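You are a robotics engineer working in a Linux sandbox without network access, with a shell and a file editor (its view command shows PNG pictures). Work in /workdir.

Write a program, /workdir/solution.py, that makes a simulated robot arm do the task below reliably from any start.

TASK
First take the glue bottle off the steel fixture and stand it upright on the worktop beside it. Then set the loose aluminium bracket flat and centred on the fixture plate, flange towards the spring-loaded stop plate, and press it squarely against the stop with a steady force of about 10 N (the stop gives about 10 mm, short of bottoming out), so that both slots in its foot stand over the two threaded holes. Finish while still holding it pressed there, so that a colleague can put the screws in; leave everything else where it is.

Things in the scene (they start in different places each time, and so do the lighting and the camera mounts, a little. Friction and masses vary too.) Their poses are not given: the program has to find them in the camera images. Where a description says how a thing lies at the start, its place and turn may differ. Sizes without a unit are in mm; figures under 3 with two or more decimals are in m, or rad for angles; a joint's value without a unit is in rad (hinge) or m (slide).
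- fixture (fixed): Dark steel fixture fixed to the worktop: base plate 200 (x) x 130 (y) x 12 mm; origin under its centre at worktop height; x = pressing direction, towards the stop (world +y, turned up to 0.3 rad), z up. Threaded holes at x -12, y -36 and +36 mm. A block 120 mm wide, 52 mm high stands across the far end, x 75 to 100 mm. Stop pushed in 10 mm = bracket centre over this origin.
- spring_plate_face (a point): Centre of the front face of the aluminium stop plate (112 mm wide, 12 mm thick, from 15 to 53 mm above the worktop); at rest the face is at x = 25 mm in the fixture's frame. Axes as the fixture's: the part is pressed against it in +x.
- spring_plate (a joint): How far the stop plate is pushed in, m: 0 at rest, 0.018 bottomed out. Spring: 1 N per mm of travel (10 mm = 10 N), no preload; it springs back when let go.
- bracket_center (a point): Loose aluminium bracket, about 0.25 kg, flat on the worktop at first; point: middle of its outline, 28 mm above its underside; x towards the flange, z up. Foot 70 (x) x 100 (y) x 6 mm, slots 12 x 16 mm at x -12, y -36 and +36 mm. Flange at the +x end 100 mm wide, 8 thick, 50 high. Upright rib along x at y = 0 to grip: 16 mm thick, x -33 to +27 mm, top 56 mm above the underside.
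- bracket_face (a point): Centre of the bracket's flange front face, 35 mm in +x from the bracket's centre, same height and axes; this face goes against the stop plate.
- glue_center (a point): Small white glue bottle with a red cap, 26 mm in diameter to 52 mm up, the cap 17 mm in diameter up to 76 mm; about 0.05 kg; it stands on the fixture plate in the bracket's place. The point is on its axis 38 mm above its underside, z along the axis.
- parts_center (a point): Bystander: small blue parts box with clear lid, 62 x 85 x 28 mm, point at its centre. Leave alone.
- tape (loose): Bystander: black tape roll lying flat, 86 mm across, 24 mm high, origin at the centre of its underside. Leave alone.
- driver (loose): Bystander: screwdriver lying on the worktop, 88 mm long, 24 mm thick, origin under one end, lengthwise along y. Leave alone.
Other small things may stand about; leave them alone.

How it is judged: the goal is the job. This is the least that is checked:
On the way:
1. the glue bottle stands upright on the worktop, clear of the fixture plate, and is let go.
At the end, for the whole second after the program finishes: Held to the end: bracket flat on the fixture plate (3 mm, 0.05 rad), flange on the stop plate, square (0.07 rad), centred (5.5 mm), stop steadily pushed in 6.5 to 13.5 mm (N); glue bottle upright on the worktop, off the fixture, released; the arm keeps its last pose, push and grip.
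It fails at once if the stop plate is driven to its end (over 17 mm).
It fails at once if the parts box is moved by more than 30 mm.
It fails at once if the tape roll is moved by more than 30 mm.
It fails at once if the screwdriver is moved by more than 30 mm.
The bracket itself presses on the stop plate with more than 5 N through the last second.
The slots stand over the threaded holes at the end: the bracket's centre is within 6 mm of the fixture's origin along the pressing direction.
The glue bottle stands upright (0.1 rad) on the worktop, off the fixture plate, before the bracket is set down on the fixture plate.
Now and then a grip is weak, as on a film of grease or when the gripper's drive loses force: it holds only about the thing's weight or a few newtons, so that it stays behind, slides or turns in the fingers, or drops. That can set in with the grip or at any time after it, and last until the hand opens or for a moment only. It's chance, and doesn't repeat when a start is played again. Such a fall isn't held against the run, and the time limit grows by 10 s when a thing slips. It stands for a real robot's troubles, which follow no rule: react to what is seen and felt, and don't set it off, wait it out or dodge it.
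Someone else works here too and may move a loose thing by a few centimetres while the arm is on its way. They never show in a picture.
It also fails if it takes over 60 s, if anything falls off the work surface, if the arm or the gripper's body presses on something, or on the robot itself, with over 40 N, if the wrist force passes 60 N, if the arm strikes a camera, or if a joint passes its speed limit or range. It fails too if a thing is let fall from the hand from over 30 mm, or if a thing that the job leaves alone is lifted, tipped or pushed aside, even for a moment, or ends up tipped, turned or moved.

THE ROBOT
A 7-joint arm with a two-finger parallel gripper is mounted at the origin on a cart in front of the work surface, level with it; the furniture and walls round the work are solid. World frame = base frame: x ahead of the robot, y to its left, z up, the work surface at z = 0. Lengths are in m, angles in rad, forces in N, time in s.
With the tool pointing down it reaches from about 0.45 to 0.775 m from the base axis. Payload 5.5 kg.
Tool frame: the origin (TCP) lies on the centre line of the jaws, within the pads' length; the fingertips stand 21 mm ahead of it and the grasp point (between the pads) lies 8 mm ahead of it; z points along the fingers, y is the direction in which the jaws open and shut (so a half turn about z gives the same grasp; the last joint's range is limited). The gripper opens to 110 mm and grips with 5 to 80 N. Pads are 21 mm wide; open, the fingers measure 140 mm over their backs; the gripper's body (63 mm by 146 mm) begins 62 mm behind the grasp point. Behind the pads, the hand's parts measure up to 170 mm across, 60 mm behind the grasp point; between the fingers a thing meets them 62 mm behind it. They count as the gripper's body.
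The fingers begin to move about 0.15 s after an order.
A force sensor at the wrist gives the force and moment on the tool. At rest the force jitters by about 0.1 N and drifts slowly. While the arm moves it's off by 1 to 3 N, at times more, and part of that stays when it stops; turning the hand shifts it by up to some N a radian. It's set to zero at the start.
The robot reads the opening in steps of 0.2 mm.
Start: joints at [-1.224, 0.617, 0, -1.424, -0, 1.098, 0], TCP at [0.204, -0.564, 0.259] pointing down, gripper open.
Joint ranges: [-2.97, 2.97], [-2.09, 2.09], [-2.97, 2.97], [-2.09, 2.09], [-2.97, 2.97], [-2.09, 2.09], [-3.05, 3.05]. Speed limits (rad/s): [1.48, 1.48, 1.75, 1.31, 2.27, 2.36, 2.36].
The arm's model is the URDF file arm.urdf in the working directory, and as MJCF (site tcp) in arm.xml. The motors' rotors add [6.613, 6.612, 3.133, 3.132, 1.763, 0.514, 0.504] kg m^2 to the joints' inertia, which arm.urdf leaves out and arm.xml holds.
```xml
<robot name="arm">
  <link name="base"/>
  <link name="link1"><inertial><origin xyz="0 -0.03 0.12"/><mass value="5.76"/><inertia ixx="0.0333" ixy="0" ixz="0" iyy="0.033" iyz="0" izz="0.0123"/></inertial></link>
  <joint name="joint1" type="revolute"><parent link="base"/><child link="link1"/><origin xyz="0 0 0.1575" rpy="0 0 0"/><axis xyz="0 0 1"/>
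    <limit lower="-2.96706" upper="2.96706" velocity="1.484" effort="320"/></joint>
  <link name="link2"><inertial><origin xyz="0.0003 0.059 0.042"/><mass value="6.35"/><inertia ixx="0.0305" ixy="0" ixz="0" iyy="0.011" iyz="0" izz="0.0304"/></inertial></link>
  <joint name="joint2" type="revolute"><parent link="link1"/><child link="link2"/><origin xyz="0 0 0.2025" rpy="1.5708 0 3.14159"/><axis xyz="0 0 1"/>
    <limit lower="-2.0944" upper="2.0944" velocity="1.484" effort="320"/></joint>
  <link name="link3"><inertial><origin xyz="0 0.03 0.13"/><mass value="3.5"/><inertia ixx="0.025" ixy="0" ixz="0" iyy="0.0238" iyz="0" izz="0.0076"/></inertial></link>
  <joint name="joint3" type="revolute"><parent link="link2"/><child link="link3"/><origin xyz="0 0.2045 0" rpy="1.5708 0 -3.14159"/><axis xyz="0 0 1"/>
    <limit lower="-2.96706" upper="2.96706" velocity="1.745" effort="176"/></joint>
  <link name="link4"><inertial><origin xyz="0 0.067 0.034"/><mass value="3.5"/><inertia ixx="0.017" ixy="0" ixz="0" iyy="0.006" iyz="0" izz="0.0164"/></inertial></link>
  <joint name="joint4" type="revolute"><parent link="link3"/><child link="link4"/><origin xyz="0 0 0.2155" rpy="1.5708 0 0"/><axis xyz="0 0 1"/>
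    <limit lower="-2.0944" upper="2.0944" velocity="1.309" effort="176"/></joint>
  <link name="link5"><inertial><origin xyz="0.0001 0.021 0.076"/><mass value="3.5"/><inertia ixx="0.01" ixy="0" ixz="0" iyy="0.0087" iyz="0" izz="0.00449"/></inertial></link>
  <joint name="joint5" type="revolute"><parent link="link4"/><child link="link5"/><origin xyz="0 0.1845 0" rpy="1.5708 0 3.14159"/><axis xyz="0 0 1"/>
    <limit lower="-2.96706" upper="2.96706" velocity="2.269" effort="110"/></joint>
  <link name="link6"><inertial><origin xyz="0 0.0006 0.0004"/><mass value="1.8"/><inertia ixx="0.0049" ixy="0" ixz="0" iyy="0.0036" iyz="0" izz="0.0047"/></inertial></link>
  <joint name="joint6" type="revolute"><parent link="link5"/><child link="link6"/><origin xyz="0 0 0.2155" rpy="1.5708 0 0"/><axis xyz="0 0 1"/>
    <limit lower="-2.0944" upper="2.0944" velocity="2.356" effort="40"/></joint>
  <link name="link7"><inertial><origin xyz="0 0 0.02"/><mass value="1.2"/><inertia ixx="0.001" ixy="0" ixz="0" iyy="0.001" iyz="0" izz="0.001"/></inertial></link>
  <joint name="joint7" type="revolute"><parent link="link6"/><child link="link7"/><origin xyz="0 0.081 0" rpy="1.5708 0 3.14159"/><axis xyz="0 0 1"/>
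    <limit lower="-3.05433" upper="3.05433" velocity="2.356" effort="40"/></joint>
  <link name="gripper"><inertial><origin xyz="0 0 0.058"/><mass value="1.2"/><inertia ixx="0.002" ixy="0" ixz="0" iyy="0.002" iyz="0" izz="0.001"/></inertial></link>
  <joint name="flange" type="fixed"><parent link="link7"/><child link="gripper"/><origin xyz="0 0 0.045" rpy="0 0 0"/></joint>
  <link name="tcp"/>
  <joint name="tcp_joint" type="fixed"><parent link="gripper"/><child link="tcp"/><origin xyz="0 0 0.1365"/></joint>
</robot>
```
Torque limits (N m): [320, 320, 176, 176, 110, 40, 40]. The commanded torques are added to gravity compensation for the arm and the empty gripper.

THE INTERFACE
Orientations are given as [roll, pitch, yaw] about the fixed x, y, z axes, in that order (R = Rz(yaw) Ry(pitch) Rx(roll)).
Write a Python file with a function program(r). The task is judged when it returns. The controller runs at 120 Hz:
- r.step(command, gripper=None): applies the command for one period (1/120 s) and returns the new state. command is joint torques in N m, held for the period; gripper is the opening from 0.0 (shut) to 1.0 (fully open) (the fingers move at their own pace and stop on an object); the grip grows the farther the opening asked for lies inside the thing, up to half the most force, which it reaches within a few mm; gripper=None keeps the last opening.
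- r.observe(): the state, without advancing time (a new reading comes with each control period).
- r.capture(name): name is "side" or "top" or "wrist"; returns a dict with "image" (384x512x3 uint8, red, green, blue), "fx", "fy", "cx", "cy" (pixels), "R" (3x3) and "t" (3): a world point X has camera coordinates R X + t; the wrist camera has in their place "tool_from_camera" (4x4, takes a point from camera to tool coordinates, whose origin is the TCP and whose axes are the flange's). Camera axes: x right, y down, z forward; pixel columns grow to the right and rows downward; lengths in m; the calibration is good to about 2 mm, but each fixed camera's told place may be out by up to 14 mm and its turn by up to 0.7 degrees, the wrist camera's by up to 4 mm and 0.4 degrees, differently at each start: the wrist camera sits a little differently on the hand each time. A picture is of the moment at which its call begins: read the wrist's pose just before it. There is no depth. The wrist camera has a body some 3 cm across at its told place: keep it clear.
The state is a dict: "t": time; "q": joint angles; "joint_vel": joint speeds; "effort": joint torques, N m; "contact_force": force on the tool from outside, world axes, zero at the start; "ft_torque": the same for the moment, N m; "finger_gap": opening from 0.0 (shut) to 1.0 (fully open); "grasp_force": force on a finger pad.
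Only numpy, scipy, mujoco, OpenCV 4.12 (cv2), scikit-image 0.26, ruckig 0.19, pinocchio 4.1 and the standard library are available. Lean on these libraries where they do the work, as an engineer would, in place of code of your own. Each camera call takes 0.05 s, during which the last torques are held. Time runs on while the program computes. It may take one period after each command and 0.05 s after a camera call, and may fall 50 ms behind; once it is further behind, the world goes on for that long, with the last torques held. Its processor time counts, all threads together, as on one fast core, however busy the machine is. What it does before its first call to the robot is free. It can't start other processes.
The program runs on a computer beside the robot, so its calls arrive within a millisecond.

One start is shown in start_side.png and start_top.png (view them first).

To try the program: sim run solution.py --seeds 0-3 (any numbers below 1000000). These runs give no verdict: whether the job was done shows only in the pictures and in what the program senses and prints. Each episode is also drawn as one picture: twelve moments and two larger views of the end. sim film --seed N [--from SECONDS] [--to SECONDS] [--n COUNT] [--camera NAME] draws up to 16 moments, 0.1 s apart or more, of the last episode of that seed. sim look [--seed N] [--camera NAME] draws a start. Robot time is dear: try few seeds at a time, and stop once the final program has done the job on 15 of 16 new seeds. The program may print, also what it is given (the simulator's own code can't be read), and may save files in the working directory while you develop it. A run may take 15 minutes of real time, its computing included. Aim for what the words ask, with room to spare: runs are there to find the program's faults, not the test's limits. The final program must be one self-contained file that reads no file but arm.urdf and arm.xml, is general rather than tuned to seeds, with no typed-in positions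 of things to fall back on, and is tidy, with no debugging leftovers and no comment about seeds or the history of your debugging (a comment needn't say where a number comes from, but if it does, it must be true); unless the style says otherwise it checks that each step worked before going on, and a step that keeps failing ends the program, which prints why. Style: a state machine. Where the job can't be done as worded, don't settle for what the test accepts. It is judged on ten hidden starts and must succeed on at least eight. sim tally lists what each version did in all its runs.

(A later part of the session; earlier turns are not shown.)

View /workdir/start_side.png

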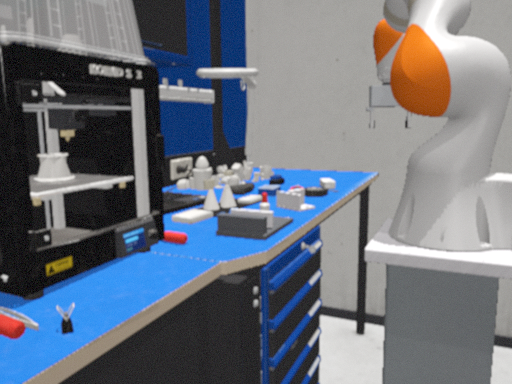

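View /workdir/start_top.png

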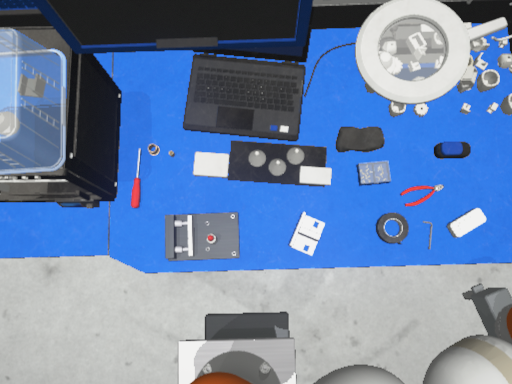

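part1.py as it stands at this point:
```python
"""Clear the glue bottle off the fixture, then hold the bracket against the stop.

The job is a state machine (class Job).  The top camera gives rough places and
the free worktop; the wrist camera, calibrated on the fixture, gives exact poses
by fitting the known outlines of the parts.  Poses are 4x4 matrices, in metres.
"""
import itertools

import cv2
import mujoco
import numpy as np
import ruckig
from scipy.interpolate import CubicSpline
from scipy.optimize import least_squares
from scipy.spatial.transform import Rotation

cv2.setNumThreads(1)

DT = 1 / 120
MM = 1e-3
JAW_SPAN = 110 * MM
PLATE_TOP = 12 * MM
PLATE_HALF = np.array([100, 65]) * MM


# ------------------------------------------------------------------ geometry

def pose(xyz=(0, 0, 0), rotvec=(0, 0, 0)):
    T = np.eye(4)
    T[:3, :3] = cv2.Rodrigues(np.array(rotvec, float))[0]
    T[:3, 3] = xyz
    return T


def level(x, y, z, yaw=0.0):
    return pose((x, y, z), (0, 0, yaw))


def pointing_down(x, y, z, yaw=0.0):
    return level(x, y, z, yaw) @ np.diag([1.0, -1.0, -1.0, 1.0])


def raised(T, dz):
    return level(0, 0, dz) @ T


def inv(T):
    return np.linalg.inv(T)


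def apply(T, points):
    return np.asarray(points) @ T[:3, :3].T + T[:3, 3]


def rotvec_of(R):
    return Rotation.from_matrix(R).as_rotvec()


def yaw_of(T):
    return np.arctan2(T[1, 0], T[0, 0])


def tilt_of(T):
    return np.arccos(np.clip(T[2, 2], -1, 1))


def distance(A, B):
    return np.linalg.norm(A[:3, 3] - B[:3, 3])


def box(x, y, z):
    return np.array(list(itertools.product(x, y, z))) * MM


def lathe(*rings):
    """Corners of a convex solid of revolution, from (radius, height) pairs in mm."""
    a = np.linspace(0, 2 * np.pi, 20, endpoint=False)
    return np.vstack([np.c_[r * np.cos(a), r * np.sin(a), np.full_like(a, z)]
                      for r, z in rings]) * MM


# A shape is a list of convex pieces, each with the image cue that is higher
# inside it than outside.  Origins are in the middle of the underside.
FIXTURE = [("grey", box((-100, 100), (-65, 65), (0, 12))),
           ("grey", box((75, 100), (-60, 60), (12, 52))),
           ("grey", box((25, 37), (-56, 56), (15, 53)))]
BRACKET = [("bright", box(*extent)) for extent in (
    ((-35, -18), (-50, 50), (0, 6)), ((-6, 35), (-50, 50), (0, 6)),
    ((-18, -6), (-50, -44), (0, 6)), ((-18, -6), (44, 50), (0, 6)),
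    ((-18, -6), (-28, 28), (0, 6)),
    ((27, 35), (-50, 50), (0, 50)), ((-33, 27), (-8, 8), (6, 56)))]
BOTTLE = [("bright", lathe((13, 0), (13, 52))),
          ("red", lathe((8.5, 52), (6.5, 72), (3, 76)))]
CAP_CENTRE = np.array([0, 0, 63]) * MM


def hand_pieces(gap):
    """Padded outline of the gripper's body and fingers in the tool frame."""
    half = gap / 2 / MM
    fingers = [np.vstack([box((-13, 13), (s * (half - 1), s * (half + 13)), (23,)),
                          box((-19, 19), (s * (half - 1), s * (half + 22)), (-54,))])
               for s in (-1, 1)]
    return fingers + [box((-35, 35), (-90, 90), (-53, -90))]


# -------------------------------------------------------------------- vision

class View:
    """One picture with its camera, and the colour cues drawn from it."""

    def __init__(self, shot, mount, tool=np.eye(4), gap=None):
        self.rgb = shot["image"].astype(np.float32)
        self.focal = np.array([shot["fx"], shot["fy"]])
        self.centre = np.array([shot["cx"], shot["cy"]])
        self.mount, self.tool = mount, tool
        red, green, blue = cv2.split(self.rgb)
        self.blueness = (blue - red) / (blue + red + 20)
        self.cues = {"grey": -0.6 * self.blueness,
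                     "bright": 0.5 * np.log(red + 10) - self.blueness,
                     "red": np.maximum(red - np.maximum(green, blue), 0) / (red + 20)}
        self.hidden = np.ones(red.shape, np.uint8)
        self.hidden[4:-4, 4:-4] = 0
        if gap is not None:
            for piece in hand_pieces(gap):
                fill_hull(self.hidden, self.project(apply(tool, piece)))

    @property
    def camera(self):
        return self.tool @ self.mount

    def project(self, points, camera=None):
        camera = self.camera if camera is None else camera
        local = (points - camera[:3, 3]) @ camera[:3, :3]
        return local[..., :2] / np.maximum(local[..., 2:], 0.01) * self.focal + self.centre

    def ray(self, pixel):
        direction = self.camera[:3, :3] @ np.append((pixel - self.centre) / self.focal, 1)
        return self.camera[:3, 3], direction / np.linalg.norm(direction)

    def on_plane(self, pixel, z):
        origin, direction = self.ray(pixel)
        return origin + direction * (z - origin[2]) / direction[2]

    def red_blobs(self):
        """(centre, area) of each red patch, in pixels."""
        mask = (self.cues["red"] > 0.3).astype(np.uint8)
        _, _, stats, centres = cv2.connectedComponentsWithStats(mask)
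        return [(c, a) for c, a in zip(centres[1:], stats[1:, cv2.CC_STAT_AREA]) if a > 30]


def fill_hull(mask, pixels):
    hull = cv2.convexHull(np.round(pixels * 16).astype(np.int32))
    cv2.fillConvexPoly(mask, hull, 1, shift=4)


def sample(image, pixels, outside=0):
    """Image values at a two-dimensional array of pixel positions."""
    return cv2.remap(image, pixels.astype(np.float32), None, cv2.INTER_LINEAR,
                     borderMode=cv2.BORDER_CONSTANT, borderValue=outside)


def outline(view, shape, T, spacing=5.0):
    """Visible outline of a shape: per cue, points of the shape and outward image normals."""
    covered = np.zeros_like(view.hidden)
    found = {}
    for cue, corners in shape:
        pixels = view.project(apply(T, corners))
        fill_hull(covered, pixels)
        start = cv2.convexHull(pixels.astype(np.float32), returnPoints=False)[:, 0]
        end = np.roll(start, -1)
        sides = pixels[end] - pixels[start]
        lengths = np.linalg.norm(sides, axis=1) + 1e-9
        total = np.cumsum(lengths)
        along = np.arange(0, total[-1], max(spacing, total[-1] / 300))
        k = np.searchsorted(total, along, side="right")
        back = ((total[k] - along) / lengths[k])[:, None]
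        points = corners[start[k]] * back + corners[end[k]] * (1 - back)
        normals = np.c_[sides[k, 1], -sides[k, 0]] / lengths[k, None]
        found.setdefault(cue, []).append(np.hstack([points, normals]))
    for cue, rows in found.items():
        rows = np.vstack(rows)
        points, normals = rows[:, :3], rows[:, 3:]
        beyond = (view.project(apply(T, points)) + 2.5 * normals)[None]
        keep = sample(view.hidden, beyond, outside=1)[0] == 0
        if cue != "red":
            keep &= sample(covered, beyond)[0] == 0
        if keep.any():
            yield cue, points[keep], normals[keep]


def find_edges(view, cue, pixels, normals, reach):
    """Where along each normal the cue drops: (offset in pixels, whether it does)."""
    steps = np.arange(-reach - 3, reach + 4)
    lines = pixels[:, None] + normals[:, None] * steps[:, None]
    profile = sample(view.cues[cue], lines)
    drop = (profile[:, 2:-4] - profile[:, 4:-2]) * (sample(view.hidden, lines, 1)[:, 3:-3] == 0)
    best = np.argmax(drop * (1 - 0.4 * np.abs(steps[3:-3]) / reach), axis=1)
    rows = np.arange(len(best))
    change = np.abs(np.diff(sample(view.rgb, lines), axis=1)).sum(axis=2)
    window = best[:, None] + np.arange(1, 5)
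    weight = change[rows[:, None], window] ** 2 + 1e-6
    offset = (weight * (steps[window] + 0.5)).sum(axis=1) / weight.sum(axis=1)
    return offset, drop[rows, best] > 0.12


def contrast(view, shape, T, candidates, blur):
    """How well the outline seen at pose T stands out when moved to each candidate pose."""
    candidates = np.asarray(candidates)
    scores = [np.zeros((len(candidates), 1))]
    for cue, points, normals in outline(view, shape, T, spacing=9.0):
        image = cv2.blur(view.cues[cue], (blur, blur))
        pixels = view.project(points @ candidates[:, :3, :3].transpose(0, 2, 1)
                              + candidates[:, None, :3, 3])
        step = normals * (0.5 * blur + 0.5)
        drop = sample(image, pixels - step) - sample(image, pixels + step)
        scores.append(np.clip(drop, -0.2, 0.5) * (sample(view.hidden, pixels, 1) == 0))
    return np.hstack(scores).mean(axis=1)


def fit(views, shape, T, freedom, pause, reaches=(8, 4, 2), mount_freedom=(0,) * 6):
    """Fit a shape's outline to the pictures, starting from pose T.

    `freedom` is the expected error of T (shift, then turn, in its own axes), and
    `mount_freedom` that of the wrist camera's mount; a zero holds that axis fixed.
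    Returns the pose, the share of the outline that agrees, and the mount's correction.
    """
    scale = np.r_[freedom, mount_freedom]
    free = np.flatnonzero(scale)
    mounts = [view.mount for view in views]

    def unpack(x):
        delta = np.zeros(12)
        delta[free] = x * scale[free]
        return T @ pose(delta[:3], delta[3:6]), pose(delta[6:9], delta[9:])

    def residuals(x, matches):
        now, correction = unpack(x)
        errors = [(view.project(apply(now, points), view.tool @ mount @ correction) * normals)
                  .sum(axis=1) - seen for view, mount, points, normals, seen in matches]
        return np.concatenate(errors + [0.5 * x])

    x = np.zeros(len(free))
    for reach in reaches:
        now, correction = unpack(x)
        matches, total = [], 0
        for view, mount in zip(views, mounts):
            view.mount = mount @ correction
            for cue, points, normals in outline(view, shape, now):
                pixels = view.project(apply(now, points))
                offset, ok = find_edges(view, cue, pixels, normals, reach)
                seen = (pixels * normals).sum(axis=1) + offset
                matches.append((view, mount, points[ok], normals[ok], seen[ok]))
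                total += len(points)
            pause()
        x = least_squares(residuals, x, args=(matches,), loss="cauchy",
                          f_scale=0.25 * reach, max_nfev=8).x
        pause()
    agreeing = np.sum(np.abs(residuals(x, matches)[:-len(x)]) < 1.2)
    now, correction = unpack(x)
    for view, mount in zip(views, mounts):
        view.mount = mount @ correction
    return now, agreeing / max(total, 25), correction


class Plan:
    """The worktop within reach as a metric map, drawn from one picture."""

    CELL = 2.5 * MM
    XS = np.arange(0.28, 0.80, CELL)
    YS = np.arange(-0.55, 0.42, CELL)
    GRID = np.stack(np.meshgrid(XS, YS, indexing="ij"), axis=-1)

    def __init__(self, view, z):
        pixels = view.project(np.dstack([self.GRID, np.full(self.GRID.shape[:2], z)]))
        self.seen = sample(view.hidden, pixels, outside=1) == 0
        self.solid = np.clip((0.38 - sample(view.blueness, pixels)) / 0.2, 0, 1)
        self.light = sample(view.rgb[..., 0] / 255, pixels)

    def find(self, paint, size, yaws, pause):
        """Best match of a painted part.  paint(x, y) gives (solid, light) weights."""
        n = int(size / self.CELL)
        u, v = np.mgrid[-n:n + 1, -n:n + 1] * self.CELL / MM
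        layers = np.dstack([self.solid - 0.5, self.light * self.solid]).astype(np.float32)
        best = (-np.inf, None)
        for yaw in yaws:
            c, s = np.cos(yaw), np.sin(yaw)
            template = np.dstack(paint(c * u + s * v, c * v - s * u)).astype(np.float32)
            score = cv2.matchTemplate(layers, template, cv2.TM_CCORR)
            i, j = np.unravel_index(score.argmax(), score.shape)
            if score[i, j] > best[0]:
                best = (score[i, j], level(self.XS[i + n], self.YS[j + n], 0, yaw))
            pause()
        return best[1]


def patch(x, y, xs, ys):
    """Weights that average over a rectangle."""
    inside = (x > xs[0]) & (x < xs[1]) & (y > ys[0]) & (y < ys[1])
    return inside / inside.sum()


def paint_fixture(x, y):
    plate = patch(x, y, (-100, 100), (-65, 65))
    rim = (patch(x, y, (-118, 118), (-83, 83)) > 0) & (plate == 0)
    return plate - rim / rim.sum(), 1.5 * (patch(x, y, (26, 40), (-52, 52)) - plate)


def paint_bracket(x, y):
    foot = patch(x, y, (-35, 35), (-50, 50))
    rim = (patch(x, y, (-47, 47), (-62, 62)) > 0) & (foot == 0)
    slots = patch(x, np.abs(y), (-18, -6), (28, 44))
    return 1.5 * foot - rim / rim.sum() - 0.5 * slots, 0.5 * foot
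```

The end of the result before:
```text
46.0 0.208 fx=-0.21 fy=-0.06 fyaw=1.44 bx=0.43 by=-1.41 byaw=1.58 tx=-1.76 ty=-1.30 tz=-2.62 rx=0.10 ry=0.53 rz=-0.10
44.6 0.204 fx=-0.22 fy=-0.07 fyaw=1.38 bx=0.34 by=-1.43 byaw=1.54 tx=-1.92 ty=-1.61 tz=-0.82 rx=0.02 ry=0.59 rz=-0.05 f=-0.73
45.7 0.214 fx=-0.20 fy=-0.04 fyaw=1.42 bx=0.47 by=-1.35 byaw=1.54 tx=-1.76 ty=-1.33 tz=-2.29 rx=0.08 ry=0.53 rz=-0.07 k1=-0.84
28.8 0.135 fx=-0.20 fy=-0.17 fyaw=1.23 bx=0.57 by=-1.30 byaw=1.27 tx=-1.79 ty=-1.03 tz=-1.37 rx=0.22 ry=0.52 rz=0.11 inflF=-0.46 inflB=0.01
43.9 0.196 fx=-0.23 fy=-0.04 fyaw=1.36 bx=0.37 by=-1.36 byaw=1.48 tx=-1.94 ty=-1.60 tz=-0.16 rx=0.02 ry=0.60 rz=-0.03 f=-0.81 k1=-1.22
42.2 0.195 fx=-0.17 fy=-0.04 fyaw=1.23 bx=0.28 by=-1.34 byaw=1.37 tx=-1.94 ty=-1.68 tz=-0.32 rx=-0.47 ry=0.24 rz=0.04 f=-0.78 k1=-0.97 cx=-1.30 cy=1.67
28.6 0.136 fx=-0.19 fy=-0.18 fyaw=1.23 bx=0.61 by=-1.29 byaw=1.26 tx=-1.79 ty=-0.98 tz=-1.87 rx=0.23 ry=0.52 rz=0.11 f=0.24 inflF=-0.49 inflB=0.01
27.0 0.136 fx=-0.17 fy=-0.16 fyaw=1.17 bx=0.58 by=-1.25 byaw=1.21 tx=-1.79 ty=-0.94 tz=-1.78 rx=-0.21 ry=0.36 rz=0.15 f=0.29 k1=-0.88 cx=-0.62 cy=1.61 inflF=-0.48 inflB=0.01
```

```bash
cd /workdir; python - <<'E'
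s=open('part1.py').read()
s=s.replace('''FIXTURE = [("grey", box((-100, 100), (-65, 65), (0, 12))),
           ("grey", box((75, 100), (-60, 60), (12, 52))),
           ("grey", box((25, 37), (-56, 56), (15, 53)))]''','''# The fixture is drawn slightly small to allow for its bevelled edges.
FIXTURE = [("grey", box((-99.6, 99.6), (-64.6, 64.6), (0.3, 11.7))),
           ("grey", box((75.4, 99.6), (-59.6, 59.6), (11.7, 51.7))),
           ("grey", box((25.3, 36.7), (-55.7, 55.7), (15.3, 52.7)))]''')
s=s.replace("box((-35, 35), (-90, 90), (-53, -90))","box((-23, 35), (-90, 90), (-54, -70))")
s=s.replace("box((-13, 13), (s * (half - 1), s * (half + 13)), (23,))","box((-12, 12), (s * half, s * (half + 11)), (22,))").replace("box((-19, 19), (s * (half - 1), s * (half + 22)), (-54,))","box((-16, 16), (s * half, s * (half + 20)), (-54,))")
s=s.replace("f_scale=0.25 * reach, max_nfev=8)","f_scale=0.25 * reach, ftol=1e-4, max_nfev=20)")
s=s.replace("    return Rotation.from_matrix(R).as_rotvec()","    return cv2.Rodrigues(np.ascontiguousarray(R))[0][:, 0]").replace("from scipy.spatial.transform import Rotation\n","")
open('part1.py','w').write(s)
E
cat > part2.py <<'E'


# -------------------------------------------------------------------- motion

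class Setback(Exception):
    """A step did not work; the job goes on from the state `resume`, if one is given."""

    def __init__(self, reason, resume=None):
        super().__init__(reason)
        self.resume = resume


def within_reach(T):
    """The tool pose, leaned outwards if the wrist would come too near the base."""
    wrist = apply(T, (0, 0, -0.2625))[:2]
    radius = np.linalg.norm(wrist)
    lean = max(0.0, 0.4215 - radius) / 0.2625
    leaned = pose(rotvec=np.array([-wrist[1], wrist[0], 0]) / radius * lean) @ T
    leaned[:3, 3] = T[:3, 3]
    return leaned


class Arm:
    """Computed-torque control, guarded straight moves, the gripper and the wrist camera."""

    SPEED_LIMITS = np.array([1.48, 1.48, 1.75, 1.31, 2.27, 2.36, 2.36])
    ACTIVE = [0, 1, 3, 4, 5, 6]     # joint 3 stays still, which keeps the elbow up
    BANDWIDTH = 25.0

    def __init__(self, robot):
        self.model = mujoco.MjModel.from_xml_path("arm.xml")
        self.model.opt.gravity[:] = 0
        self.data = mujoco.MjData(self.model)
        self.robot = robot
        self.state = robot.observe()
        self.q_set, self.v_set = np.array(self.state["q"]), np.zeros(7)
        self.integral = np.zeros(7)
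        self.force = np.zeros(3)
        self.opening = JAW_SPAN
        self.mount = None

    @property
    def tool(self):
        return self.forward(self.state["q"])

    @property
    def setpoint(self):
        return self.forward(self.q_set)

    @property
    def gap(self):
        return self.state["finger_gap"] * JAW_SPAN

    def forward(self, q):
        self.data.qpos[:] = q
        mujoco.mj_kinematics(self.model, self.data)
        T = np.eye(4)
        T[:3, :3] = self.data.site_xmat[0].reshape(3, 3)
        T[:3, 3] = self.data.site_xpos[0]
        return T

    def inverse(self, T, q):
        q, jacobian = q.copy(), np.zeros((6, 7))
        for _ in range(3):
            now = self.forward(q)
            mujoco.mj_comPos(self.model, self.data)
            mujoco.mj_jacSite(self.model, self.data, jacobian[:3], jacobian[3:], 0)
            error = np.r_[T[:3, 3] - now[:3, 3], rotvec_of(T[:3, :3] @ now[:3, :3].T)]
            q[self.ACTIVE] += np.linalg.solve(jacobian[:, self.ACTIVE], error)
        return q

    def step(self, q_next=None):
        """One control period towards q_next, or holding still."""
        q_next = self.q_set if q_next is None else q_next
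        v_next = (q_next - self.q_set) / DT
        q, v, w = self.state["q"], self.state["joint_vel"], self.BANDWIDTH
        error = self.q_set - q
        self.integral += error * DT
        self.data.qpos[:], self.data.qvel[:] = q, v
        self.data.qacc[:] = ((v_next - self.v_set) / DT + 1.8 * w * ((v_next + self.v_set) / 2 - v)
                             + w ** 2 * error + 0.15 * w ** 3 * self.integral)
        mujoco.mj_inverse(self.model, self.data)
        self.q_set, self.v_set = q_next, v_next
        self.state = self.robot.step(self.data.qfrc_inverse.copy(), self.opening / JAW_SPAN)
        self.force = self.force + 0.4 * (self.state["contact_force"] - self.force)

    def hold(self, seconds):
        """Stand still; returns the force readings of that time."""
        forces = []
        for _ in range(round(seconds / DT)):
            self.step()
            forces.append(self.force)
        return np.array(forces)

    def joint_path(self, goal):
        """Spline of joint angles along the straight line to goal, over 0..1."""
        start = self.setpoint
        shift = goal[:3, 3] - start[:3, 3]
        turn = rotvec_of(goal[:3, :3] @ start[:3, :3].T)
        knots = np.linspace(0, 1, 5 + int(np.linalg.norm(shift) / 0.04 + np.linalg.norm(turn) / 0.2))
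        angles = [self.q_set]
        for u in knots[1:]:
            T = pose(rotvec=u * turn) @ start
            T[:3, 3] = start[:3, 3] + u * shift
            angles.append(self.inverse(T, angles[-1]))
        if np.any(np.abs(angles[1:]) > self.model.jnt_range[:, 1] - 0.012):
            raise Setback(f"{goal[:3, 3].round(3)} is out of the arm's reach")
        return CubicSpline(knots, angles), np.linalg.norm(shift)

    def move(self, goal, speed=0.35, limit=15.0, stop=lambda: False):
        """Straight move that halts if the force changes by `limit` or stop() is true.

        Returns whether it arrived.
        """
        path, length = self.joint_path(within_reach(goal))
        rates = np.abs(path(np.linspace(0, 1, 20), 1)).max(axis=0) + 1e-3
        length += 1e-4
        top_rate = min(speed / length, np.min(0.65 * self.SPEED_LIMITS / rates))
        acceleration = min((0.2 + 2.5 * speed) / length, 4.0 / rates.max())
        generator = ruckig.Ruckig(1, DT)
        order, result = ruckig.InputParameter(1), ruckig.OutputParameter(1)
        order.target_position, order.max_velocity = [1.0], [top_rate]
        order.max_acceleration, order.max_jerk = [acceleration], [10 * acceleration]
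        tare, arrived, working = self.force, True, True
        while working:
            if arrived and (np.linalg.norm(self.force - tare) > limit or stop()):
                arrived = False
                order.control_interface = ruckig.ControlInterface.Velocity
                order.max_acceleration, order.max_jerk = [4 * acceleration], [300 * acceleration]
            working = generator.update(order, result) == ruckig.Result.Working
            result.pass_to_input(order)
            self.step(path(result.new_position[0]))
        self.step()
        return arrived

    def travel(self, goal, speed=0.35, limit=15.0):
        """A move that is meant to touch nothing."""
        if not self.move(goal, speed, limit):
            self.ease_off()
            raise Setback("the hand met something on its way")

    def ease_off(self):
        """Give way by a few millimetres to a force that has stopped a move."""
        direction = self.force / np.linalg.norm(self.force)
        self.move(pose(4 * MM * direction) @ self.setpoint, 0.1, np.inf)

    def rise(self, z):
        if self.setpoint[2, 3] < z - MM:
            self.move(raised(self.setpoint, z - self.setpoint[2, 3]), 0.25, 30.0)

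    def jaws(self, opening):
        """Move the fingers, gently, and wait for them."""
        for self.opening in np.linspace(self.gap, opening, 30):
            self.step()
        self.hold(0.35)

    def look(self):
        self.hold(0.08)
        tool, gap = self.tool, self.gap
        shot = self.robot.capture("wrist")
        self.state = self.robot.observe()
        self.step()
        if self.mount is None:
            self.mount = np.array(shot["tool_from_camera"])
        view = View(shot, self.mount, tool, gap)
        self.step()
        return view

    def look_from_top(self):
        self.step()
        shot = self.robot.capture("top")
        self.state = self.robot.observe()
        camera_from_world = np.eye(4)
        camera_from_world[:3, :3], camera_from_world[:3, 3] = shot["R"], shot["t"]
        return View(shot, inv(camera_from_world))


# ------------------------------------------------------------------- the job

class Part:
    """A thing to handle: its shape, the width gripped, and the tool's pose on it."""

    def __init__(self, name, shape, width, height, grasp_point, agreement):
        self.name, self.shape, self.width, self.height = name, shape, width, height
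        self.grasp = raised(pointing_down(*grasp_point), 8 * MM)
        self.agreement = agreement      # least share of the outline that must fit
        self.pose = None                # last seen, in the world
        self.in_hand = None             # last seen, in the tool frame

    def hover(self):
        """Tool pose over the part with the fingertips clear of its top."""
        return raised(self.pose @ self.grasp, self.height + 35 * MM - self.grasp[2, 3])


def plate_clearance(points):
    """Distance from the fixture plate (negative over it) of xy points in its frame."""
    beyond = np.abs(points) - PLATE_HALF
    return np.linalg.norm(np.maximum(beyond, 0), axis=-1) + np.minimum(beyond.max(axis=-1), 0)


def segment_distance(points, a, b):
    u = np.clip((points - a) @ (b - a) / ((b - a) @ (b - a) + 1e-12), 0, 1)
    return np.linalg.norm(points - a - u[..., None] * (b - a), axis=-1)


class Job:
    """Each state is a method that returns the next state, or raises Setback."""

    MAX_SETBACKS = 4            # per state
    SAFE_HEIGHT = 0.135         # of the TCP: the fingertips clear the bottle on the fixture
    APPROACH_GAP = 64 * MM
    LINE_UP_X = -55 * MM        # fixture frame: here the carried bracket is square
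    SET_DOWN_X = -17 * MM       # fixture frame: the flange is still clear of the stop
    PRESS_FORCE = 10.0

    def __init__(self, robot):
        self.arm = Arm(robot)
        self.bottle = Part("bottle", BOTTLE, 26 * MM, 76 * MM, (0, 0, 35 * MM), 0.5)
        self.bracket = Part("bracket", BRACKET, 16 * MM, 56 * MM, (2 * MM, 0, 28 * MM), 0.6)
        self.fixture = None
        self.top = None
        self.free = None            # map of the bare worktop
        self.spot = None            # where the bottle is to stand
        self.tare = None            # force reading with the bracket hanging free

    def run(self):
        state, setbacks = self.survey, {}
        while state is not None:
            try:
                state = state()
            except Setback as setback:
                name = state.__name__
                setbacks[name] = setbacks.get(name, 0) + 1
                print(f"{self.arm.state['t']:.1f} s, {name}: {setback}")
                if setbacks[name] > self.MAX_SETBACKS:
                    print(f"Job not done: {name} keeps failing.")
                    self.arm.hold(0.2)
                    return
                state = setback.resume or state

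    # ---- looking

    def on_fixture(self, T):
        return inv(self.fixture) @ T

    def support_height(self, point):
        local = apply(inv(self.fixture), point)
        return PLATE_TOP if plate_clearance(local[:2]) < 0 else 0.0

    def refine(self, view, part, guess, freedom, offsets):
        """Fit the part at the guess; failing that, at the best of the offsets from it."""
        pause = self.arm.step
        best = fit([view], part.shape, guess, freedom, pause)[:2]
        if best[1] > part.agreement + 0.2:
            return best[0]
        candidates = np.array([guess @ offset for offset in offsets])
        scores = []
        for batch in np.array_split(candidates, 1 + len(candidates) // 400):
            scores.append(contrast(view, part.shape, guess, batch, blur=7))
            pause()
        for k in np.argsort(-np.concatenate(scores))[:3]:
            trial = fit([view], part.shape, candidates[k], freedom, pause)[:2]
            best = max(best, trial, key=lambda result: result[1])
        return best[0] if best[1] > part.agreement else None

    def see_bottle(self, view, near):
        """Pose of the bottle standing upright nearest to a point, or None."""
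        places = []
        for pixel, _ in view.red_blobs():
            z = self.support_height(view.on_plane(pixel, PLATE_TOP + CAP_CENTRE[2]))
            places.append(view.on_plane(pixel, z + CAP_CENTRE[2]) - CAP_CENTRE)
        for place in sorted(places, key=lambda p: np.linalg.norm(p - near))[:3]:
            guess = level(*place, yaw_of(self.fixture))
            T, share, _ = fit([view], BOTTLE, guess, (0.005, 0.005, 0, 0.05, 0.05, 0), self.arm.step)
            if share > self.bottle.agreement and tilt_of(T) < 0.08:
                return level(*apply(T, self.bottle.grasp[:3, 3])[:2], place[2], yaw_of(guess))
        return None

    def see_bracket(self, view):
        """Pose of the bracket near where it was last seen, or None."""
        shifts = np.arange(-48, 49, 4) * MM
        offsets = (level(x, y, 0, yaw) for x in shifts for y in shifts
                   for yaw in np.arange(-0.3, 0.31, 0.1))
        return self.refine(view, self.bracket, self.bracket.pose,
                           (0.01, 0.01, 0.004, 0.03, 0.05, 0.1), offsets)

    def see_in_hand(self, part):
        """Measure the part's pose between the jaws.

        Returns how far it has shifted since it was last seen there, inf if it is lost.
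        """
        view = self.arm.look()
        if abs(self.arm.gap - part.width) > 3 * MM:
            return np.inf
        pivot = pose(part.grasp[:3, 3] - (0, 0, 8 * MM))
        offsets = (pose((x * MM, 0, z * MM)) @ pivot @ pose(rotvec=(0, pitch, 0)) @ inv(pivot)
                   for x in range(-24, 25, 4) for z in range(-40, 9, 4)
                   for pitch in np.arange(-0.6, 0.61, 0.1))
        guess = view.tool @ part.in_hand
        T = self.refine(view, part, guess, (0.005, 0.0005, 0.005, 0, 0.1, 0), offsets)
        if T is None:
            return np.inf
        part.pose, part.in_hand = T, inv(view.tool) @ T
        ends = [(0, 0, 0), (0, 0, part.height)]
        return np.linalg.norm(apply(T, ends) - apply(guess, ends), axis=1).max()

    # ---- handling

    def grip(self, part, see, resume):
        """Descend on the part, make sure that it is still there, and close the jaws."""
        arm = self.arm
        if not arm.move(part.pose @ part.grasp, speed=0.07, limit=8.0):
            arm.rise(self.SAFE_HEIGHT)
            raise Setback(f"the fingers touched something on the way to the {part.name}", resume)
        seen = see(arm.look())
        if seen is None or distance(seen, part.pose) > 3 * MM:
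            part.pose = part.pose if seen is None else seen
            raise Setback(f"the {part.name} is not where it was", resume)
        arm.jaws(part.width - 7 * MM)
        part.in_hand = inv(part.grasp)
        if arm.state["grasp_force"] < 10 or self.see_in_hand(part) > 6 * MM:
            arm.jaws(self.APPROACH_GAP)
            raise Setback(f"no firm grip on the {part.name}", resume)

    def carry(self, part, goal, speed, resume):
        """Move the part to a pose and check that it came along."""
        arm = self.arm

        def grip_lost():
            return arm.gap < part.width - 3 * MM

        arrived = arm.move(goal @ inv(part.in_hand), speed, 10.0, grip_lost)
        if not arrived and not grip_lost():
            arm.ease_off()
        shift = self.see_in_hand(part)
        if arrived and shift < 4 * MM:
            return
        if np.isfinite(shift):
            self.put_down(part)
        else:
            part.pose = arm.tool @ part.in_hand
            part.pose[2, 3] = self.support_height(part.pose[:3, 3])
        self.release(part)
        raise Setback(f"the {part.name} " + ("met something" if shift < 4 * MM else "slipped"), resume)

    def put_down(self, part):
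        """Lower the part, upright, where it is; returns whether it stands at the right height."""
        arm = self.arm
        goal = level(*part.pose[:2, 3], self.support_height(part.pose[:3, 3]), yaw_of(part.pose))
        tool = goal @ inv(part.in_hand)
        if arm.move(raised(tool, 3 * MM), speed=0.06, limit=8.0):
            self.tare = arm.hold(0.15)[-6:].mean(axis=0)
            arm.move(raised(tool, -3 * MM), 0.01, stop=lambda: arm.force[2] - self.tare[2] > 3.5)
        part.pose = arm.tool @ part.in_hand
        return part.pose[2, 3] - goal[2, 3] < 2.8 * MM

    def release(self, part):
        self.arm.jaws(part.width + 20 * MM)

    def go_over(self, goal):
        """Take the empty hand to a pose above the things."""
        arm = self.arm
        near = np.linalg.norm((goal - arm.setpoint)[:2, 3]) < 0.06
        arm.rise(min(goal[2, 3], self.SAFE_HEIGHT) if near else self.SAFE_HEIGHT)
        arm.opening = self.APPROACH_GAP
        if not near and goal[2, 3] < self.SAFE_HEIGHT:
            arm.travel(raised(goal, self.SAFE_HEIGHT - goal[2, 3]))
        arm.travel(goal)

    def choose_spot(self):
        """Bare worktop beside the fixture, clear of the way the bracket will come."""
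        room = cv2.distanceTransform(self.free.astype(np.uint8), cv2.DIST_L2, 5) * Plan.CELL
        local = (Plan.GRID - self.fixture[:2, 3]) @ self.fixture[:2, :2]
        line_up = np.array([self.LINE_UP_X, 0])
        bracket = self.on_fixture(self.bracket.pose)[:2, 3]
        off_way = np.minimum(segment_distance(local, bracket, line_up),
                             segment_distance(local, line_up, np.zeros(2)))
        radius = np.linalg.norm(Plan.GRID, axis=-1)
        usable = ((room > 24 * MM) & (off_way > 88 * MM) & (radius > 0.44) & (radius < 0.68)
                  & (plate_clearance(local) > 26 * MM) & (plate_clearance(local) < 0.1))
        if not usable.any():
            raise Setback("no room for the bottle beside the fixture", self.find_bottle)
        score = (np.minimum(room, 45 * MM) + 0.4 * np.minimum(off_way, 115 * MM)
                 - 0.05 * np.linalg.norm(local, axis=-1) - 18 * MM * (local[..., 0] > -10 * MM))
        best = np.unravel_index(np.where(usable, score, -np.inf).argmax(), score.shape)
        return Plan.GRID[best]

    # ---- states

    def survey(self):
        """Rough places of the fixture and the bracket, from the top camera."""
        self.top = self.arm.look_from_top()
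        plan, pause = Plan(self.top, PLATE_TOP), self.arm.step
        self.fixture = plan.find(paint_fixture, 0.145, np.pi / 2 + np.arange(-0.4, 0.41, 0.05), pause)
        self.bracket.pose = plan.find(paint_bracket, 0.08, np.arange(0, 2 * np.pi, 0.15), pause)
        return self.measure_fixture

    def measure_fixture(self):
        """Pose of the fixture and mount of the wrist camera, from three views."""
        arm, rough, views = self.arm, self.fixture, []
        for x, y, z, yaw in ((-0.04, -0.03, 0.20, 1.4), (0.02, -0.04, 0.19, 0.6), (0, 0, 0.14, 0)):
            arm.travel(rough @ pointing_down(x, y, z, yaw), speed=0.45)
            views.append(arm.look())
        flat = (0.02, 0.02, 0, 0, 0, 0.05)
        fixture, _, _ = fit(views, FIXTURE, rough, flat, arm.step, reaches=(36, 18, 9))
        fixture, share, _ = fit(views, FIXTURE, fixture, flat, arm.step, reaches=(10, 5, 3, 2),
                                mount_freedom=(0.003,) * 3 + (0.005,) * 3)
        if share < 0.6:
            raise Setback(f"only {share:.0%} of the fixture's outline fits")
        self.fixture, arm.mount = fixture, views[0].mount
        top_error = pose(fixture[:3, 3] - rough[:3, 3])
        self.top.mount = top_error @ self.top.mount
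        self.bracket.pose = top_error @ self.bracket.pose
        self.free = Plan(self.top, 0.0).solid < 0.5
        for view in views:
            plan = Plan(view, 0.0)
            self.free &= (plan.solid < 0.5) | ~plan.seen
            arm.step()
        self.bottle.pose = raised(fixture, PLATE_TOP)
        return self.find_bottle

    def find_bottle(self):
        """Look for the bottle; this also checks the result of having set it down."""
        arm, bottle = self.arm, self.bottle
        self.go_over(pointing_down(*bottle.pose[:2, 3], self.SAFE_HEIGHT, yaw_of(self.fixture)))
        seen = self.see_bottle(arm.look(), bottle.pose[:3, 3])
        if seen is None:
            arm.rise(0.22)
            seen = self.see_bottle(arm.look(), bottle.pose[:3, 3])
        if seen is None:
            raise Setback("no bottle is seen standing upright")
        bottle.pose = seen
        if self.spot is not None and plate_clearance(self.on_fixture(seen)[:2, 3]) > 22 * MM:
            return self.find_bracket
        self.spot = self.choose_spot()
        return self.grip_bottle

    def grip_bottle(self):
        bottle = self.bottle
        self.go_over(bottle.hover())
        self.grip(bottle, lambda view: self.see_bottle(view, bottle.pose[:3, 3]), self.find_bottle)
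        return self.move_bottle

    def move_bottle(self):
        """Carry the bottle just above the plate, or over the stop if the way leads there."""
        bottle = self.bottle
        goal = level(*self.spot, 0, yaw_of(self.fixture))
        start = level(*bottle.pose[:2, 3], 0, yaw_of(self.fixture))
        past_stop = self.on_fixture(goal)[0, 3] > max(self.on_fixture(start)[0, 3], 0)
        height = 65 * MM if past_stop else PLATE_TOP + 7 * MM
        self.carry(bottle, raised(start, height), 0.1, self.find_bottle)
        self.carry(bottle, raised(goal, height), 0.12, self.find_bottle)
        standing = self.put_down(bottle)
        self.release(bottle)
        if not standing:
            raise Setback("the bottle met something above the worktop", self.find_bottle)
        return self.find_bottle

    def find_bracket(self):
        arm, bracket = self.arm, self.bracket
        self.go_over(bracket.hover())
        seen = self.see_bracket(arm.look())
        if seen is None:
            arm.travel(pointing_down(*bracket.pose[:2, 3], 0.22, yaw_of(bracket.pose)))
            plan = Plan(arm.look(), 6 * MM)
            plan.solid *= plan.seen
            bracket.pose = plan.find(paint_bracket, 0.08, np.arange(0, 2 * np.pi, 0.15), arm.step)
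            raise Setback("the bracket is not seen where it was expected")
        moved = distance(seen, bracket.pose)
        bracket.pose = seen
        if moved > 3 * MM:
            arm.travel(bracket.hover(), speed=0.15)
        return self.grip_bracket

    def grip_bracket(self):
        self.grip(self.bracket, self.see_bracket, self.find_bracket)
        return self.move_bracket

    def move_bracket(self):
        """Lift the bracket, line it up with the fixture and set it down short of the stop."""
        bracket = self.bracket
        local = self.on_fixture(bracket.pose)
        start = level(*bracket.pose[:2, 3], 0, yaw_of(bracket.pose))
        line_up = self.fixture @ level(self.LINE_UP_X, 0, 0)
        low = PLATE_TOP + 6 * MM
        if np.linalg.norm(local[:2, 3]) < 0.04:
            self.carry(bracket, raised(start, low), 0.1, self.find_bracket)
        else:
            by_bottle = segment_distance(self.bottle.pose[:2, 3], start[:2, 3], line_up[:2, 3]) < 80 * MM
            height = 90 * MM if by_bottle else 33 * MM
            self.carry(bracket, raised(start, height), 0.1, self.find_bracket)
            self.carry(bracket, raised(line_up, height), 0.15, self.find_bracket)
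        self.carry(bracket, self.fixture @ level(self.SET_DOWN_X, 0, low), 0.08, self.find_bracket)
        if not self.put_down(bracket):
            self.release(bracket)
            raise Setback("the bracket met something above the plate", self.find_bracket)
        return self.press

    def slide(self, x, y):
        """Slide the bracket on the plate, in the fixture's axes, bearing lightly on it."""
        arm = self.arm
        start, dz = arm.setpoint, 0.0
        shift = self.fixture[:3, :3] @ (x, y, 0)
        for u in np.linspace(0, 1, round((0.4 + np.hypot(x, y) / 0.014) / DT)):
            dz = np.clip(dz + 0.4 * MM * (arm.force[2] - self.tare[2] - 2.5) * DT, -0.5 * MM, 0.4 * MM)
            arm.step(arm.inverse(pose(shift * u * u * (3 - 2 * u) + (0, 0, dz)) @ start, arm.q_set))
            if x > 0 and self.push(arm.force) > self.PRESS_FORCE + 4.5:
                break

    def push(self, force):
        """Force with which the hand pushes towards the stop."""
        return (self.tare - force) @ self.fixture[:3, 0]

    def press(self):
        """Push the bracket to the fixture's origin, where the spring gives 10 N, and verify."""
        arm, bracket = self.arm, self.bracket
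        self.see_in_hand(bracket)
        for _ in range(3):
            self.slide(*-self.on_fixture(bracket.pose)[:2, 3])
            shift = self.see_in_hand(bracket)
            pushes = self.push(arm.hold(0.5))
            local = self.on_fixture(bracket.pose)
            if shift > 4 * MM or tilt_of(local) > 0.03 or abs(yaw_of(local)) > 0.04:
                break
            if (np.linalg.norm(local[:2, 3]) < 1.2 * MM and np.ptp(pushes) < 1.0
                    and abs(pushes.mean() - self.PRESS_FORCE) < 3.5):
                print(f"Done at {arm.state['t']:.1f} s: pressing with {pushes.mean():.1f} N, bracket at "
                      f"{(local[:2, 3] / MM).round(1)} mm from the fixture's origin.")
                return None
        self.slide(min(self.SET_DOWN_X - local[0, 3], 0), 0)
        bracket.pose = arm.tool @ bracket.in_hand
        self.release(bracket)
        raise Setback(f"the bracket is not held in place (push {pushes.mean():.1f} N)", self.find_bracket)


def program(r):
    Job(r).run()
E
cat > hook.py <<'E'


# ---- development hooks
import pickle, time, os
_V=[];_L=[];_job=[None]
np.set_printoptions(precision=1,suppress=True,linewidth=160)
_fit=fit
def fit(views,shape,T,*a,**k):
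    o=_fit(views,shape,T,*a,**k)
    views[-1].items=getattr(views[-1],'items',[])+[(shape,o[0],o[1])]
    if k.get('mount_freedom'): print('  calib',round(o[1],2),o[2][:3,3]*1e3,rotvec_of(o[2][:3,:3])*1e3,'fix',o[0][:2,3]*1e3,round(yaw_of(o[0]),3))
    return o
_vi=View.__init__
def _init(s,shot,mount,tool=np.eye(4),gap=None):
    _vi(s,shot,mount,tool,gap); _V.append((s,shot,gap,_job[0].arm.state['t']))
View.__init__=_init
_st=Arm.step
def _step(s,q=None):
    _st(s,q); x=s.state; _L.append(np.r_[x['t'],x['q'],s.q_set,x['contact_force'],x['ft_torque'],x['finger_gap'],x['grasp_force']])
Arm.step=_step
def _wrap(n):
    f=getattr(Job,n)
    def g(s):
        if VERB: print(f"  {s.arm.state['t']:.1f} {n}")
        return f(s)
    g.__name__=n; setattr(Job,n,g)
for n in 'survey measure_fixture find_bottle grip_bottle move_bottle find_bracket grip_bracket move_bracket press'.split(): _wrap(n)
_sh=Job.see_in_hand
def _see(s,p):
    d=_sh(s,p); e=p.grasp@p.in_hand
    if VERB or d>.002: print(f"    {s.arm.state['t']:.1f} {p.name} shift {d*1e3:.1f} share {[round(float(i[2]),2) for i in getattr(_V[-1][0],'items',[])]} off",e[:3,3]*1e3,rotvec_of(e[:3,:3])*1e3,f"gap {s.arm.gap*1e3:.1f} gf {s.arm.state['grasp_force']:.1f} F",s.arm.force)
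    return d
Job.see_in_hand=_see
_pd=Job.put_down
def _put(s,p):
    o=_pd(s,p); print('  put',p.name,o,s.on_fixture(p.pose)[:3,3]*1e3,'dF',s.arm.force-s.tare); return o
Job.put_down=_put
def program(r):
    j=Job(r); _job[0]=j
    try: j.run()
    finally:
        tag=f"{j.fixture[0,3]*1e3:.0f}_{j.fixture[1,3]*1e3:.0f}"
        print('  tag',tag)
        pickle.dump(dict(V=[(shot,v.mount,v.tool,gap,t,getattr(v,'items',[])) for v,shot,gap,t in _V],L=np.array(_L),F=j.fixture,spot=j.spot,free=j.free,tare=j.tare),open(f'd/r_{tag}.pkl','wb'))
E
cat > mk.sh <<'E'
cat part1.py part2.py > solution.py; (cat solution.py; echo "VERB=${1:-1}"; cat hook.py; cat ${2:-/dev/null}) > dev.py
E
cat > show.py <<'E'
import sys,pickle
exec(open('part1.py').read());exec(open('dbg.py').read())
D=pickle.load(open(f'd/r_{sys.argv[1]}.pkl','rb'))
V=D['V']; a=float(sys.argv[2]) if len(sys.argv)>2 else 1; b=float(sys.argv[3]) if len(sys.argv)>3 else 99
ims=[]
for shot,m,tool,gap,t,items in V:
    if not a<=t<=b: continue
    v=View(shot,m,tool,gap); it=[max(items[::-1],key=lambda i:i[2])] if items else []
    im=cv2.resize(draw(v,[i[:2] for i in it]),(512,384),interpolation=cv2.INTER_AREA)
    cv2.putText(im,f"{t:.1f} "+' '.join(f'{i[2]:.2f}' for i in items),(5,20),0,.6,(0,255,255),2); ims.append(im)
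while len(ims)%4: ims.append(ims[0]*0)
cv2.imwrite('m.png',np.vstack([np.hstack(ims[i:i+4]) for i in range(0,len(ims),4)]))
E
sh mk.sh; sim run dev.py --seeds 0
```

```text
seed 0: ran (26.83 s)
  peaks (forces smoothed over 0.04 s; joint_speed as a share of its limit): {'wrist_N': 10.59, 'joint_speed': 0.64}
  printed:
      0.0 survey
      0.6 measure_fixture
      calib 0.98 [-1.4 -1.2 -1.3] [1.5 3.8 5.2] fix [443.1  50.9] 1.278
      5.6 find_bottle
      6.1 grip_bottle
        8.8 bottle shift 3.5 share [0.84] off [-0.4  0.2  2. ] [ -0.  -32.1  -0. ] gap 25.3 gf 40.0 F [ 0.5 -0.1  0.7]
      8.8 move_bottle
        9.5 bottle shift 0.2 share [0.81] off [-0.4  0.3  2.2] [ -0.  -32.5  -0. ] gap 25.3 gf 40.0 F [ 0.5 -0.2 -0.5]
        11.2 bottle shift 0.4 share [0.86] off [-0.3  0.2  1.8] [ -0.  -31.5  -0. ] gap 25.3 gf 40.0 F [ 0.2 -0.2 -0.9]
      put bottle True [ -10.7 -115.1    2.1] dF [-1.1 -0.5  5.8]
      12.7 find_bottle
      14.0 find_bracket
      16.2 grip_bracket
        18.3 bracket shift 1.3 share [0.98] off [-0.1  0.2 -0.2] [-0.  25.4 -0. ] gap 15.7 gf 40.0 F [ 0.4 -0.8 -0.1]
      18.3 move_bracket
        19.2 bracket shift 0.1 share [0.98] off [-0.1  0.1 -0.3] [-0.  24.3  0. ] gap 15.7 gf 40.0 F [ 1.  -0.6 -2.8]
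        21.2 bracket shift 2.6 share [0.72, 0.72, 0.72, 0.72] off [-0.9 -0.4  2.2] [-0.  33.3  0. ] gap 15.7 gf 40.0 F [ 0.4 -0.3 -2.6]
        22.3 bracket shift 2.5 share [0.9] off [-0.1  0.1 -0.1] [-0.  21.4 -0. ] gap 15.7 gf 40.0 F [ 0.3 -0.2 -2.8]
      put bracket True [-16.1   0.4  12.8] dF [-1.8 -0.  10.6]
      23.1 press
        23.3 bracket shift 0.1 share [0.89] off [-0.1  0.1 -0.1] [-0.  19.1 -0. ] gap 15.7 gf 40.0 F [-0.4 -0.9  5.3]
        25.0 bracket shift 0.3 share [0.89] off [-0.2  0.1 -0.2] [ 0.  25.7 -0. ] gap 15.7 gf 40.0 F [-4.  -9.5 -1.3]
    Done at 25.5 s: pressing with 10.1 N, bracket at [-0.5  0.4] mm from the fixture's origin.
      tag 443_51
seed 0 drawn, picture: /workdir/pics/film_3_0.png
1 run
```

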